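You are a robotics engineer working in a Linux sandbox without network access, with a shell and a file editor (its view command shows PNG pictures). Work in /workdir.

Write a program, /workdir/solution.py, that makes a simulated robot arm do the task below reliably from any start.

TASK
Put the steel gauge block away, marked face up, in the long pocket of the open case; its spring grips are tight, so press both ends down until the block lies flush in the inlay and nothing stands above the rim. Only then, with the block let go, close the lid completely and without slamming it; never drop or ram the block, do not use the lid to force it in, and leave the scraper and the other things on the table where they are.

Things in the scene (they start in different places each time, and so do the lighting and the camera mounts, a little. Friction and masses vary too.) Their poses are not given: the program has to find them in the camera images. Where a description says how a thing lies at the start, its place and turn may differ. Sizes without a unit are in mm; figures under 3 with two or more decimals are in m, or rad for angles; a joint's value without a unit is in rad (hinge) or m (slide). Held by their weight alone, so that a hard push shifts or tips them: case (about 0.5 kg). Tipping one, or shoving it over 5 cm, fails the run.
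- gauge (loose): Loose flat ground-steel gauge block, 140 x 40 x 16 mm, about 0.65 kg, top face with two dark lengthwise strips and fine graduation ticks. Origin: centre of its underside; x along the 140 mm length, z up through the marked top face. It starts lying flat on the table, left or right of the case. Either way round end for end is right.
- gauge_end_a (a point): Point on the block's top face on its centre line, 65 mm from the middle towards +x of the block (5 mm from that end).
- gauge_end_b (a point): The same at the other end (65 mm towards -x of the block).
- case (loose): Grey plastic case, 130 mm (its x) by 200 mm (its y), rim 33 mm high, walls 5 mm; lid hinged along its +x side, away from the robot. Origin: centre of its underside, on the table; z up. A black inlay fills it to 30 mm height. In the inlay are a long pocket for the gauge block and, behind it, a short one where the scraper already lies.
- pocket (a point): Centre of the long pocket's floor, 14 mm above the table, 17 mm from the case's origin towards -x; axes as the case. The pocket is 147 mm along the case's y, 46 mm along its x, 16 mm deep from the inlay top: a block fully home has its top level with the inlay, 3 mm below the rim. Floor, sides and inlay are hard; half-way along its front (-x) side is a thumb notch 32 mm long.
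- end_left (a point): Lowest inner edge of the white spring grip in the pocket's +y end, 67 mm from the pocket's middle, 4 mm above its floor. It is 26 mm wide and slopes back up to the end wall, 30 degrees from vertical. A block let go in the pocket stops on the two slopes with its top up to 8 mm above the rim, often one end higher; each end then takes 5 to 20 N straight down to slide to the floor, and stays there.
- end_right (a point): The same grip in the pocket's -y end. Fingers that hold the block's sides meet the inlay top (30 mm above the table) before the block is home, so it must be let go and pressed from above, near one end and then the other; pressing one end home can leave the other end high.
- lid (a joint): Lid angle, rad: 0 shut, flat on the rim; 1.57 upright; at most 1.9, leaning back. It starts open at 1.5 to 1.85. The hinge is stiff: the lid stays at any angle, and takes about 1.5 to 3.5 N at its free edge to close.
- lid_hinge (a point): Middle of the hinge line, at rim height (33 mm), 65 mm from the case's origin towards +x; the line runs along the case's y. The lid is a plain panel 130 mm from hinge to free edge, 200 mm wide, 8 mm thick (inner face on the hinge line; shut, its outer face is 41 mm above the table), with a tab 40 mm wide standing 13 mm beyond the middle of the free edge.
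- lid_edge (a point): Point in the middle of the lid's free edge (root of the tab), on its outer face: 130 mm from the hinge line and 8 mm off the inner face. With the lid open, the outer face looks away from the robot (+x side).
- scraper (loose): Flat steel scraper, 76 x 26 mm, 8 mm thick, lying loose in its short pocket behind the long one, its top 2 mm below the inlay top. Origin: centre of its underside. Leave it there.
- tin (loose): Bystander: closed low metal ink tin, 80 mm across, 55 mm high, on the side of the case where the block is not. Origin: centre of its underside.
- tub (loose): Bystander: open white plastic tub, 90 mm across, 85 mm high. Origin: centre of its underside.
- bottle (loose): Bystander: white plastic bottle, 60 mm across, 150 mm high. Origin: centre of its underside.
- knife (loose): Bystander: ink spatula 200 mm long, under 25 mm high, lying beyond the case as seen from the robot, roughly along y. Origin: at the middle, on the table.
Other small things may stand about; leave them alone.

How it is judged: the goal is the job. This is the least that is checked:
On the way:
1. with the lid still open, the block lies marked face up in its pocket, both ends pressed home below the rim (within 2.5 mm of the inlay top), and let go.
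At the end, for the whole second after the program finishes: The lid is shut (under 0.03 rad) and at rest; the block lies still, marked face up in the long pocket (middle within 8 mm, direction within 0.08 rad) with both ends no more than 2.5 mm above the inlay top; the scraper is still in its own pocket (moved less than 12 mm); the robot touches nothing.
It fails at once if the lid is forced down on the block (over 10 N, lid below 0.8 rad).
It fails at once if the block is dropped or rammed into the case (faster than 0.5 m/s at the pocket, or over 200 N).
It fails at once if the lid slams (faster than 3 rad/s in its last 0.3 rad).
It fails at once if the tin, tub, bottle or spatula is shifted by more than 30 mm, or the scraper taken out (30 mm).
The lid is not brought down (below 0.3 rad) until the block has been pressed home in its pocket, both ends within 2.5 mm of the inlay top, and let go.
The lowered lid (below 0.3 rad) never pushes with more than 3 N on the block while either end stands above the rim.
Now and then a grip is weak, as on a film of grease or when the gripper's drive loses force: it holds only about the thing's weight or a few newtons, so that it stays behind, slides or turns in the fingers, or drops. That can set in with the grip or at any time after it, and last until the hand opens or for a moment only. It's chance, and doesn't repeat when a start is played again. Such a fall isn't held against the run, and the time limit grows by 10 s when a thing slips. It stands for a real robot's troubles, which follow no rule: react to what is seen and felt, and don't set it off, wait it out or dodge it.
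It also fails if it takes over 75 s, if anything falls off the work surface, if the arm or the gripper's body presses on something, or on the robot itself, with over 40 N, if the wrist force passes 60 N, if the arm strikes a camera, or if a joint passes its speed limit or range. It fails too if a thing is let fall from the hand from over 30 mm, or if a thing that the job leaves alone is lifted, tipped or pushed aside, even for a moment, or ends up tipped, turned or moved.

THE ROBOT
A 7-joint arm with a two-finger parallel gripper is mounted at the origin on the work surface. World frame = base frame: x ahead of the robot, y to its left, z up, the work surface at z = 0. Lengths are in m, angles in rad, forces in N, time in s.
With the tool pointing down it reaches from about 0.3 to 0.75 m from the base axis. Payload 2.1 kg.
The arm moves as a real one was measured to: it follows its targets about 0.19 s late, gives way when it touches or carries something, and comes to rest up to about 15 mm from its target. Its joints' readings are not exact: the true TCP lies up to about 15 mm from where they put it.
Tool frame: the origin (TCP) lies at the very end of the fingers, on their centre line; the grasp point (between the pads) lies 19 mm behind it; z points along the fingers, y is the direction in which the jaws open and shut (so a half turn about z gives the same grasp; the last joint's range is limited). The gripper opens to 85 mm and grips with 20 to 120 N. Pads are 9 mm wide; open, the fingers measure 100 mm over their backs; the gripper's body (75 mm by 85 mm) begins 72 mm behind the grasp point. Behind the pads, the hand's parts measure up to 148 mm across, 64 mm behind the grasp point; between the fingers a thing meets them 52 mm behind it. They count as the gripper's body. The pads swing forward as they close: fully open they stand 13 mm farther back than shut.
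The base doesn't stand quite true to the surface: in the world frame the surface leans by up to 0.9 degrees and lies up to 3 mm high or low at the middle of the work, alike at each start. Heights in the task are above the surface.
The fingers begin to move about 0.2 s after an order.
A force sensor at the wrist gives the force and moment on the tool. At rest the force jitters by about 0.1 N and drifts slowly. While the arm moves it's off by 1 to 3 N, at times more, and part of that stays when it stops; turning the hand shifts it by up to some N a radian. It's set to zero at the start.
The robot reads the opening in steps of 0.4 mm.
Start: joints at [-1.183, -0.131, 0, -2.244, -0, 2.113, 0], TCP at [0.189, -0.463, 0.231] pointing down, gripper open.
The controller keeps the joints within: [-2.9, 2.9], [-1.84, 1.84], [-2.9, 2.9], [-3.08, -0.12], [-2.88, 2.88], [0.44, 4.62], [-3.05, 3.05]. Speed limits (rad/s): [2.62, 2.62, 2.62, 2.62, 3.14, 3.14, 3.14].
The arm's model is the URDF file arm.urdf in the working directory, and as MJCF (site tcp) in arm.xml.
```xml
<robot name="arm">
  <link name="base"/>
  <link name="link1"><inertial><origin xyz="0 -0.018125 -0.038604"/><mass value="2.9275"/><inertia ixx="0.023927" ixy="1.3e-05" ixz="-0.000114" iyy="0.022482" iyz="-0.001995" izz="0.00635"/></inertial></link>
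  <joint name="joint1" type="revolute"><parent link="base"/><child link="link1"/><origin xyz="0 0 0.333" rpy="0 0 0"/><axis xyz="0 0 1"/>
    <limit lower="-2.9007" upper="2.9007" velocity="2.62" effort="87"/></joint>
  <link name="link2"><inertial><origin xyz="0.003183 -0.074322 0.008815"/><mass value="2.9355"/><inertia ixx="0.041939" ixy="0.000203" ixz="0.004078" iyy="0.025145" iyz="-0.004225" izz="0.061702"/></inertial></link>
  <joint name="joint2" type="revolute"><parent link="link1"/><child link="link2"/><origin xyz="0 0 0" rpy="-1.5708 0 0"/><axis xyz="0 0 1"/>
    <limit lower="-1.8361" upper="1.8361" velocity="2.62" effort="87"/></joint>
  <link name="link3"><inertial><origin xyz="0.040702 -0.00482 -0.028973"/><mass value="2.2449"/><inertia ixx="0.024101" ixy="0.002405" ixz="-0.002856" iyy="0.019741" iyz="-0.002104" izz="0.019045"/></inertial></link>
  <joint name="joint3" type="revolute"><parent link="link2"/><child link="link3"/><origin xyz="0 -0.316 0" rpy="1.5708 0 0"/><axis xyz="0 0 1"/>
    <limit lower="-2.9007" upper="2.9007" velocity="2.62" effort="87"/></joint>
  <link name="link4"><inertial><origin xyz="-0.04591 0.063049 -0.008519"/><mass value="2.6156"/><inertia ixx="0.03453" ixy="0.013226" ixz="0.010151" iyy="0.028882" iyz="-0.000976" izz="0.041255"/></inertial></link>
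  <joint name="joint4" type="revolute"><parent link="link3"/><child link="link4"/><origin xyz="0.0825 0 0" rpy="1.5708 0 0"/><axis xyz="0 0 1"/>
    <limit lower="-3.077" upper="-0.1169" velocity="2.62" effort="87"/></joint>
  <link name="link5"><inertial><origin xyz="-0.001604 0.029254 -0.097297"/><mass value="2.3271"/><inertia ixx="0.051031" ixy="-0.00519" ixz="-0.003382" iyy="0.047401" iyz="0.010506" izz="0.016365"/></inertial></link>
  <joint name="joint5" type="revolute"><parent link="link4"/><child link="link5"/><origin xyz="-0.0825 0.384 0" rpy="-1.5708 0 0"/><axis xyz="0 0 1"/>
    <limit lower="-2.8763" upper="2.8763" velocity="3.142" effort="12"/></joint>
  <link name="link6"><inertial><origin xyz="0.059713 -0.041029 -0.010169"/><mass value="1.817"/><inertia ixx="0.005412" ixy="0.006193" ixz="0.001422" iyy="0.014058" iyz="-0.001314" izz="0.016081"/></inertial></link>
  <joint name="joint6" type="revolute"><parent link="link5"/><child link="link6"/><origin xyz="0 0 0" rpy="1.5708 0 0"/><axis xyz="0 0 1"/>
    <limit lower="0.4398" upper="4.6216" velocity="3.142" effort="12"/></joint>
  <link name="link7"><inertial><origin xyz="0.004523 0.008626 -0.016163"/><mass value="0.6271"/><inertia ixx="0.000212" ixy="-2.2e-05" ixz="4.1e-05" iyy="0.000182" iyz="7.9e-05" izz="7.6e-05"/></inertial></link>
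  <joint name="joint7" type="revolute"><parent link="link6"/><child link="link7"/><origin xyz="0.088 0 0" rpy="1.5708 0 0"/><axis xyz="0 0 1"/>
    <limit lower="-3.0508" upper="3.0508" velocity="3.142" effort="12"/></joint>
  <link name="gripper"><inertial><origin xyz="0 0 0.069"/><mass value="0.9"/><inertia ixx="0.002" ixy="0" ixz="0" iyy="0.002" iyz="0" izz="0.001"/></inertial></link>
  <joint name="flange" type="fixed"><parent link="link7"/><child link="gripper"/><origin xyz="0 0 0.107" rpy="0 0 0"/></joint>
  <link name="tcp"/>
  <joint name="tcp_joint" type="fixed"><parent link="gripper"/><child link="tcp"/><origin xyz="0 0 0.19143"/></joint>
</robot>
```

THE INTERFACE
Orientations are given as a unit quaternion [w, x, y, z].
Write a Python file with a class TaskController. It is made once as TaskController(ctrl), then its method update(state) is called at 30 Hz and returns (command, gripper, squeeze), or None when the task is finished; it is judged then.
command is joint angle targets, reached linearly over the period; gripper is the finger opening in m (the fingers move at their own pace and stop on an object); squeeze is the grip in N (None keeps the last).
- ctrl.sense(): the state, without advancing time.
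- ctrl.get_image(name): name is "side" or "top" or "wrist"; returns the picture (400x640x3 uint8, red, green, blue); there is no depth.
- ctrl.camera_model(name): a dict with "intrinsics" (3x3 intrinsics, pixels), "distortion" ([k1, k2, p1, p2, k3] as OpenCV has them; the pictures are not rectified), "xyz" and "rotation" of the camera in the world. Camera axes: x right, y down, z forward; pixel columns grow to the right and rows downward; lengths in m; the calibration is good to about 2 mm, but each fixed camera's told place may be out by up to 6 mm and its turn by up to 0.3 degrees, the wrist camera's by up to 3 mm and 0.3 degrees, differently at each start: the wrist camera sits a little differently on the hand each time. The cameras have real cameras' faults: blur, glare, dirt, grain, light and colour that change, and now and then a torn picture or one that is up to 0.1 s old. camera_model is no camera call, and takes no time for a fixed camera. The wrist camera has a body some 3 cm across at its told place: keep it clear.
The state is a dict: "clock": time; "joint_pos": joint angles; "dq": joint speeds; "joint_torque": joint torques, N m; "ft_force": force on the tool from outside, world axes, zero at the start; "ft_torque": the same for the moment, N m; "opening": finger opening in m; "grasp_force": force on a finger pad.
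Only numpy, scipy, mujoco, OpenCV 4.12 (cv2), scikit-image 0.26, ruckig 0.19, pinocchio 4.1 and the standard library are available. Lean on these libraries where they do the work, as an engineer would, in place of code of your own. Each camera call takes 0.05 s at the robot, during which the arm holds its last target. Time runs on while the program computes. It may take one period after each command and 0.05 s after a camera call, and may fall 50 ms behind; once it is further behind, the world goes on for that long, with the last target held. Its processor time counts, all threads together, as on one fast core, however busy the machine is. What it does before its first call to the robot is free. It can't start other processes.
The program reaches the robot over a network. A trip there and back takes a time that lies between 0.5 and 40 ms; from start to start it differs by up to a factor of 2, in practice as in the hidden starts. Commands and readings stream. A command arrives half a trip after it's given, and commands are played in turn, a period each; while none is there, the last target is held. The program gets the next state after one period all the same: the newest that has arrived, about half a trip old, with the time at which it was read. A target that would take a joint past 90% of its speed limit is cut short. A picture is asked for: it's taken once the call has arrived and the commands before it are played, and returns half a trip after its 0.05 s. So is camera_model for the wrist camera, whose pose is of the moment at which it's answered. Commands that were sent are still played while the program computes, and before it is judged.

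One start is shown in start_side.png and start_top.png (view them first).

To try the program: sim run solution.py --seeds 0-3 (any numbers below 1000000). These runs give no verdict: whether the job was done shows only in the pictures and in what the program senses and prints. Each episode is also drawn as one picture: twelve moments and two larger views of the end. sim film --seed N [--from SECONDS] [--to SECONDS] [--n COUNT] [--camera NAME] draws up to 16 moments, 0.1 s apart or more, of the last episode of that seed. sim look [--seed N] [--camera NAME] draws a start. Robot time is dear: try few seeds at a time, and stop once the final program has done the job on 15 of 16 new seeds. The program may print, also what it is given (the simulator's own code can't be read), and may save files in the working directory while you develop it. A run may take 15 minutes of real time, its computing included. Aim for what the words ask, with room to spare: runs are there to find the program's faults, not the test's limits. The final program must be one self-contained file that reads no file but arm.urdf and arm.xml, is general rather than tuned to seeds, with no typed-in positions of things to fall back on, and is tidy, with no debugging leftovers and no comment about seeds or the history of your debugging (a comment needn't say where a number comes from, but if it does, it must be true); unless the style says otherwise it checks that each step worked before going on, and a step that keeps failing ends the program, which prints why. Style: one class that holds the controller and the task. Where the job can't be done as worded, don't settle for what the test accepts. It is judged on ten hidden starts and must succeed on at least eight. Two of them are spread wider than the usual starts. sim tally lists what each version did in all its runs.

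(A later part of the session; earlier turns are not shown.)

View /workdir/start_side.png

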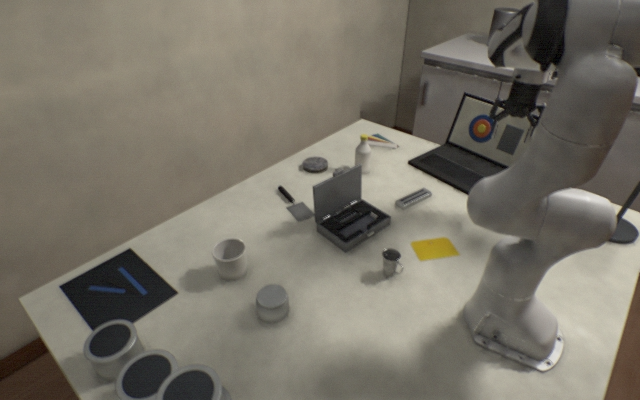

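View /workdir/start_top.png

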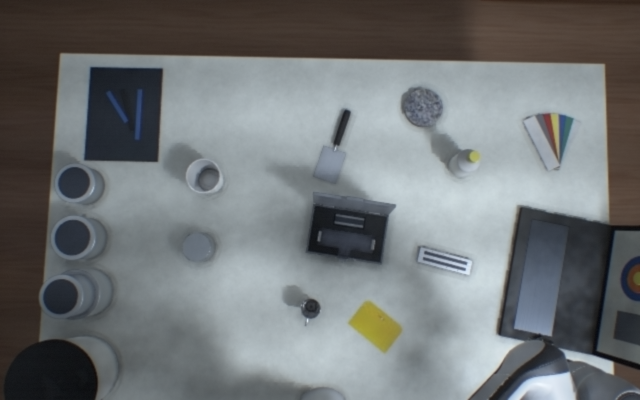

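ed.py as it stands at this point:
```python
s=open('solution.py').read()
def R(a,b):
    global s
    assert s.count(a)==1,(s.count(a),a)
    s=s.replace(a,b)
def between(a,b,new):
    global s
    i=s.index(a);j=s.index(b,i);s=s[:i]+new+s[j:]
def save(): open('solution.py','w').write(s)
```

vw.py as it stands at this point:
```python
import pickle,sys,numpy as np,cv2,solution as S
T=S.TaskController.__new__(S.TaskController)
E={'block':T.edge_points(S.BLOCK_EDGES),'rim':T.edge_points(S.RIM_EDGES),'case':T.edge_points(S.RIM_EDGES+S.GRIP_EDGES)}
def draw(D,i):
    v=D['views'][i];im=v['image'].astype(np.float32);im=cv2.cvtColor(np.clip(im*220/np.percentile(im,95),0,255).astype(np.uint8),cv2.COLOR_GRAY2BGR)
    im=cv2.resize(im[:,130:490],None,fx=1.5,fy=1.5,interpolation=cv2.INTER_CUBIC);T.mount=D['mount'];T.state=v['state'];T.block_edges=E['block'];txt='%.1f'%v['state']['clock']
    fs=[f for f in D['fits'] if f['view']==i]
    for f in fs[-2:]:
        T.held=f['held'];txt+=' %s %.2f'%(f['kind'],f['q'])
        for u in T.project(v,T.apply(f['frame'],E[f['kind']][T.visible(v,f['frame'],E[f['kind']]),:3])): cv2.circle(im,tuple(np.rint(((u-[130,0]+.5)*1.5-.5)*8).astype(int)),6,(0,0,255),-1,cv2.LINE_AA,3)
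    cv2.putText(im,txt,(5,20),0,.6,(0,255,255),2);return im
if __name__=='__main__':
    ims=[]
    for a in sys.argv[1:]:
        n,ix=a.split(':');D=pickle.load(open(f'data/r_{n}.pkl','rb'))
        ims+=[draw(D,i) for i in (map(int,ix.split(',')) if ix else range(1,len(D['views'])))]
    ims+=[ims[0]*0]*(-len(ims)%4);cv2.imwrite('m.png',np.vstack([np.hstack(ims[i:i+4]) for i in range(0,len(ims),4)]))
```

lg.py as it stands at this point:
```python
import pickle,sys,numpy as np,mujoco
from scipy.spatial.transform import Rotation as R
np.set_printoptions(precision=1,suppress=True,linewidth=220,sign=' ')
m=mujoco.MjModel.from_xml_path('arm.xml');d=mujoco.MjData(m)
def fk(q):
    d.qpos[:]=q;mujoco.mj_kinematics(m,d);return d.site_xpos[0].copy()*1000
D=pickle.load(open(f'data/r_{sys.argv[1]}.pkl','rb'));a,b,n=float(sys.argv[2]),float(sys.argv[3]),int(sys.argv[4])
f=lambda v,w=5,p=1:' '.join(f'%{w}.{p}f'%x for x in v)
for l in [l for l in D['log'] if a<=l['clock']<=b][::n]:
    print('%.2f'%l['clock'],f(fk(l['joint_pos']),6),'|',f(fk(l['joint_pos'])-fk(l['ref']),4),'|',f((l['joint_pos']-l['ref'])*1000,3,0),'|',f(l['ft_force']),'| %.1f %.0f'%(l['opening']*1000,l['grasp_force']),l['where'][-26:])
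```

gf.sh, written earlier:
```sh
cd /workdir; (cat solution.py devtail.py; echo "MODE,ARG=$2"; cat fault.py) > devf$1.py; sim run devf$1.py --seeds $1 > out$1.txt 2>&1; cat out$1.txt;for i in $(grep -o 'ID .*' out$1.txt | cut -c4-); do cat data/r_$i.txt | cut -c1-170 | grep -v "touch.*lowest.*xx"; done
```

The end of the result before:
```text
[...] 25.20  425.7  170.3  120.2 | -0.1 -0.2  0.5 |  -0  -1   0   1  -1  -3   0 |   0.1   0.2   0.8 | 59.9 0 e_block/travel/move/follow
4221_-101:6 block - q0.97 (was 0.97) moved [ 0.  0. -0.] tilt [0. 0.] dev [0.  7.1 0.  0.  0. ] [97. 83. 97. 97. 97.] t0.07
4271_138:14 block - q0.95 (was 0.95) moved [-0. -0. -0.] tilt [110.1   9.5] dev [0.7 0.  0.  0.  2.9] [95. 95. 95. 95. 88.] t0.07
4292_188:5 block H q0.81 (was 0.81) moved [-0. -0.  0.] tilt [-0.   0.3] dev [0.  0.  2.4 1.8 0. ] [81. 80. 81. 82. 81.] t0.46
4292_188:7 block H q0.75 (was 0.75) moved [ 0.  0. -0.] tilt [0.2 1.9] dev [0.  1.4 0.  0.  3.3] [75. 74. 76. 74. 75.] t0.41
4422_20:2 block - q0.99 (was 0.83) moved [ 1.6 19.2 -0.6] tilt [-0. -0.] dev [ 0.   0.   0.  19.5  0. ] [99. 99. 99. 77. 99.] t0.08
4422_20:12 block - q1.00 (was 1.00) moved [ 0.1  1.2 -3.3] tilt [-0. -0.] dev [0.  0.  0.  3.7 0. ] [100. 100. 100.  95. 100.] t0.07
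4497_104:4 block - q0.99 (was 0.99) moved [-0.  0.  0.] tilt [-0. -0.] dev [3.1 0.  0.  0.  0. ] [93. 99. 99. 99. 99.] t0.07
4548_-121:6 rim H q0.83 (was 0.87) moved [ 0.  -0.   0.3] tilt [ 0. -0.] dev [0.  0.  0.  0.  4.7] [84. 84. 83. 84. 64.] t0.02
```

```bash
cd /workdir; python - <<'E'
from ed import *
R('''        yield from self.move(self.raised(0.19))
''','''        yield from self.move(self.raised(0.19))
        self.opening = OPEN_WIDE
        yield from self.wait(0.5)
''')
save()
E
cat >> fault.py <<'E'
    def grasp_pose(s,b,c):
        p=super().grasp_pose(b,c)
        if MODE=='turn' and not s.once: p[:2]+=ARG*b[:2,0]
        return p
    def slipping(s):
        return super().slipping() or (MODE=='slip' and not s.once and 'carry' in s.tag and s.state['clock']>s.t0+.6)
    tag='';t0=0
    def carry(s,y):
        s.tag='carry';s.t0=s.state['clock'];return (yield from super().carry(y))
    def search(s,v,*a):
        r=super().search(v,*a)
        return (0,r[1]) if TOP and s.views[-1]['name']=='wrist' else r
TOP=ARG==.165
E
bash gf.sh 12 "'drop',.165" > o1 & bash gf.sh 13 "'turn',.028" >o2 & bash gf.sh 14 "'slip',0" >o3 & wait; grep -hv "feel\|touch .*xx" o1 o2 o3
```

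```text
seed 12: ran (55.78 s, 3.31 s of it while the program computed)
  peaks (forces smoothed over 0.04 s; joint_speed as a share of its limit): {'wrist_N': 34.34, 'joint_speed': 0.65}
  printed:
    The block is lost or badly held at 13.5 s; trying again.
    Done at 53.4 s: block pressed home, lid shut.
    ID 4373_86
seed 12 drawn, picture: /workdir/pics/film_20_12.png
1 run
0.2 search 0.77 [476. -20.   0.] -0.180
0.2 search 0.90 [547.5 210.    0. ] 2.618
3.9 fit case 0.87 [493.1 -33.5   1.9] -196 [-13.  -21.4] 
7.0 fit block 0.99 [559.  200.7   1.8] 2598 [-13.  -21.4] 
8.0 fit block 0.98 [556.7 202.8   2.9] 2601 [-13.  -21.4] 
9.6 touch -1.1 lowest -10.1 zoff 0.0 [-3.8 -0.4 13.3]
12.2 fit block 0.98 [556.3 203.4  55.7] 2602 [-14.3 -22.3]  inhand [-1.1  0.8 -7.7] 0 [0. 0.]
12.9 FAULT
15.8 fit rim 0.70 [494.3 -35.2   2. ] -197 [-13.  -21.4] 
15.9 search 0.80 [471.1  32.6   0. ] 2.356
15.9 search 0.88 [463.6  37.6  30. ] 2.356
18.9 search 0.89 [452.5  52.5   0. ] 2.356
18.9 search 0.91 [455.  50.  30.] 2.356
23.2 fit rim 0.52 [472.1 -27.6   1.4] -196 [-13.  -21.4] 
23.3 fit rim 0.55 [472.1 -27.7   1.4] -208 [-13.  -21.4] 
23.4 fit rim 0.54 [472.1 -27.6   1.4] -201 [-13.  -21.4] 
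23.6 fit block 1.00 [463.6  40.1  30.2] 2377 [-13.  -21.4]  incase [-44.2  67.6  29.8] 1004 [0. 0.]
24.4 fit block 0.97 [462.1  41.7  30.8] 2379 [-13.  -21.4]  incase [-45.9  68.8  30.5] 1006 [0. 0.]
25.8 touch None lowest 38.3 zoff 1.0 [-0.5  0.1  0.4]
28.0 fit block 0.90 [461.6  41.7  55.4] 2381 [-15.  -19.9]  incase [-45.8  68.6  55.1] 1007 [-2.2  1.1] inhand [-0.5  0.5 -7.7] 1 [-0.  0.]
29.7 fit block 0.91 [477.  -29.9  58.6] 1370 [ 31.7 -30. ]  incase [-16.6   1.3  57. ] -4 [45.5  0.3] inhand [-2.2  0.9 -4.2] -2 [ 0.1 46.1]
29.9 fit rim 0.89 [491.9 -31.8   1.9] -193 [-13.  -21.4] 
30.6 fit block 0.87 [473.9 -27.3  43.3] 1376 [ -9.9 -20.1]  incase [-17.5   0.6  41.8] -1 [2.9 1.8] inhand [-2.4  1.  -3.9] -2 [ 0.1 49. ]
30.8 fit rim 0.91 [491.9 -30.7   1.9] -192 [-13.  -21.4] 
32.4 touch 29.8 lowest 18.5 zoff 1.0 [-3.5  1.   1.8]
34.6 fit rim 0.96 [492.9 -33.6   1.9] -196 [-13.  -21.4] 
34.8 fit block 1.00 [474.8 -30.3  20.9] 1373 [-13.  -21.4]  incase [-18.   -0.4  19.4] -2 [-0.  0.]
36.5 touch 36.2 lowest 24.0 zoff 1.0 [-1.1  0.1  3.7]
38.0 press sank 5.0 incase [-20.   55.8  30.7] F 33.1
39.2 touch 32.0 lowest 23.8 zoff 1.0 [-1.9 -0.1  8.2]
41.6 touch 35.6 lowest 25.0 zoff 1.0 [-1.1 -0.4  3.4]
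43.1 press sank 5.8 incase [-21.6 -56.   28.3] F 40.8
44.3 touch 30.2 lowest 25.2 zoff 1.0 [-7.   1.8 23.2]
46.3 touch 31.6 lowest 24.0 zoff 1.0 [-6.6 -0.2 15.9]
53.4 touch 42.1 lowest 35.5 zoff 1.0 [-5.7  0.7 10.6]
seed 13: ran (41.98 s, 1.31 s of it while the program computed)
  peaks (forces smoothed over 0.04 s; joint_speed as a share of its limit): {'wrist_N': 33.75, 'joint_speed': 0.61}
  printed:
    Done at 39.8 s: block pressed home, lid shut.
    ID 4521_-10
seed 13 drawn, picture: /workdir/pics/film_21_13.png
1 run
0.2 search 0.84 [476.  68.   0.] -0.120
0.2 search 0.84 [480. 390.   0.] 0.196
4.0 fit case 0.88 [478.9  62.1   2.9] -145 [ -5.9 -12.2] 
7.6 fit block 0.99 [487.  385.9   5.8] 159 [ -5.9 -12.2] 
8.7 fit block 0.94 [484.8 385.8   4.9] 162 [ -5.9 -12.2] 
10.3 touch 1.4 lowest -8.1 zoff 0.0 [-4.7 -4.3  8.5]
12.9 fit block 0.89 [483.9 387.2  52.3] 175 [ -6.3 -14.9]  inhand [-29.4   1.9 -13.1] 13 [-0. -0.]
15.4 fit block 0.92 [460.9  66.7  58.5] 1437 [ 87.6 -25. ]  incase [-17.8   1.7  55.8] 10 [94.4  0.9] inhand [-28.1   2.2 -11.1] 20 [  1.9 -94.3]
15.6 fit rim 0.83 [478.6  64.    2.9] -144 [ -5.9 -12.2] 
16.6 fit block 0.90 [460.6  66.4  44. ] 1426 [-9.9 -9.8]  incase [-17.6  -0.4  41.3] -1 [-4.3  1.8] inhand [-28.2   2.2 -11.2] 20 [  1.8 -90.3]
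16.8 fit rim 0.87 [478.5  65.4   2.9] -142 [ -5.9 -12.2] 
18.5 touch 32.6 lowest 24.3 zoff 1.5 [-0.3 -0.4 -1. ]
21.0 fit rim 0.83 [479.1  62.1   2.9] -146 [ -5.9 -12.2] 
21.1 fit block 0.86 [462.3  65.   23. ] 1428 [ -5.9 -12.2]  incase [-16.8   0.4  20.3] 3 [0. 0.]
22.7 touch 40.2 lowest 26.0 zoff 1.5 [ 0.3 -0.5  3.1]
24.4 press sank 7.9 incase [-19.6  54.9  30.4] F 32.5
25.6 touch 33.0 lowest 25.9 zoff 1.5 [-4.2 -2.4 10.3]
27.9 touch 38.6 lowest 26.5 zoff 1.5 [-0.1 -0.8  4.2]
29.5 press sank 7.9 incase [-20.4 -56.6  28.3] F 33.6
30.7 touch 31.2 lowest 26.6 zoff 1.5 [-4.6 -1.3 10.6]
32.7 touch 32.6 lowest 26.0 zoff 1.5 [-3.9 -1.9 19.8]
39.8 touch 43.1 lowest 36.8 zoff 1.5 [-3.4 -1.  14.3]
seed 14: ran (16.53 s, 1.11 s of it while the program computed)
  peaks (forces smoothed over 0.04 s; joint_speed as a share of its limit): {'wrist_N': 11.95, 'joint_speed': 0.55}
  printed:
    The block is lost or badly held at 13.6 s; trying again.
    Stopped at 15.2 s: the hand ran into something.
    ID 4489_15
seed 14 drawn, picture: /workdir/pics/film_19_14.png
1 run
0.2 search 0.78 [556.  56.   0.] -0.060
0.2 search 0.86 [ 505.  -392.5    0. ] 0.458
4.0 fit case 0.95 [566.7  42.    1.6] -96 [  0.2 -21.2] 
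7.5 fit block 0.98 [ 509.9 -409.    -6.8] 484 [  0.2 -21.2] 
8.5 fit block 0.94 [ 510.2 -405.7   -5.9] 488 [  0.2 -21.2] 
10.1 touch -7.4 lowest -19.0 zoff 0.0 [-3.3  2.3 11.8]
12.8 fit block 0.94 [ 509.8 -403.4   55.7] 491 [  1.2 -22.4]  inhand [ 0.4  1.8 -9.9] 2 [-0.  0.]
15.2 touch 4.9 lowest -1.8 zoff 3.6 [-9.8  6.3 35. ]
```

```bash
cd /workdir; python vw.py 4373_86:5,6,8,11,12,13,14,15; python lg.py 4373_86 27.8 29.8 3
```

View /workdir/m.png

```text
27.80  461.7   41.1   63.5 | -0.3 -0.7 -0.0 |  -0  -0  -0  -0  -4  -1   2 |  -0.6   0.1  -6.9 | 37.2 46 k/pick/measure_held/settle
27.90  461.5   41.1   63.1 | -0.5 -0.7 -0.4 |  -0   1  -0  -0  -4  -1   2 |  -0.5  -0.0  -7.2 | 37.2 46 measure_held/locate/settle
28.12  461.5   41.2   63.1 | -0.5 -0.6 -0.5 |  -0   1  -0  -0  -3  -1   2 |  -0.2   0.0  -6.7 | 37.2 46 w_block/carry/carry/follow
28.23  461.5   41.2   63.1 | -0.5 -0.6 -0.5 |  -0   1  -0  -0  -3  -1   1 |  -0.4   0.2  -6.9 | 37.2 46 w_block/carry/carry/follow
28.32  461.1   38.5   63.3 |  0.1  0.4 -0.2 |   1   1  -0   1  -2  -1  -1 |   0.5   1.5  -6.8 | 37.2 46 w_block/carry/carry/follow
28.43  458.6   27.4   63.7 |  1.0  1.7  0.2 |   4   2   0   3  -1   0  -2 |   0.7   2.4  -5.4 | 37.2 46 w_block/carry/carry/follow
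28.52  453.9    7.2   63.9 |  1.2  1.9  0.4 |   4   1   0   3  -1  -1  -4 |  -1.2   0.6  -6.8 | 37.2 46 w_block/carry/carry/follow
28.62  449.4  -16.6   63.8 |  0.6  0.7  0.3 |   2   0   0   2  -2  -2  -6 |  -0.8  -1.0  -7.1 | 37.2 46 w_block/carry/carry/follow
28.73  448.0  -35.8   63.4 | -0.8 -1.2  0.0 |  -2  -1   0  -1  -3  -2  -8 |  -1.4  -1.7  -7.4 | 37.2 46 w_block/carry/carry/follow
28.82  451.6  -45.1   62.9 | -1.8 -2.4 -0.4 |  -5  -2   0  -5  -3   2  -7 |  -1.4  -2.2  -6.6 | 37.2 46 w_block/carry/carry/follow
28.93  459.2  -44.2   62.6 | -2.0 -2.2 -0.7 |  -5  -2   0  -5  -3   3  -3 |  -1.0  -0.8  -6.6 | 37.2 46 w_block/carry/carry/follow
29.02  467.8  -37.9   62.7 | -1.2 -0.7 -0.6 |  -2  -1   0  -4  -2   2   3 |   0.1   0.3  -6.1 | 37.2 46 w_block/carry/carry/follow
29.12  474.1  -31.9   63.0 |  0.0  1.0 -0.2 |   2   0   0  -1  -1   1   9 |   0.5   1.4  -6.7 | 37.2 46 w_block/carry/carry/follow
29.23  476.5  -29.6   63.3 |  0.9  1.9  0.1 |   4   1   0   2  -1   0  10 |   0.0   1.2  -6.9 | 37.2 46 insert/measure_held/settle
29.32  476.5  -30.3   63.3 |  0.8  1.1  0.1 |   2   1   0   2  -1   0   7 |  -0.0   0.4  -6.8 | 37.2 46 insert/measure_held/settle
29.43  476.0  -31.6   63.1 |  0.4 -0.1 -0.2 |  -0   1   0   1  -1   0   3 |  -0.4   0.3  -6.8 | 37.2 46 insert/measure_held/settle
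29.52  475.6  -32.1   62.8 | -0.1 -0.7 -0.4 |  -2   1   0   0  -1   0   1 |  -0.5  -0.0  -6.8 | 37.2 46 insert/measure_held/settle
29.62  475.6  -32.0   62.8 | -0.1 -0.5 -0.4 |  -1   1   0   0  -1   0   1 |  -0.4   0.2  -6.8 | 37.2 46 t/track_case/locate/settle
```

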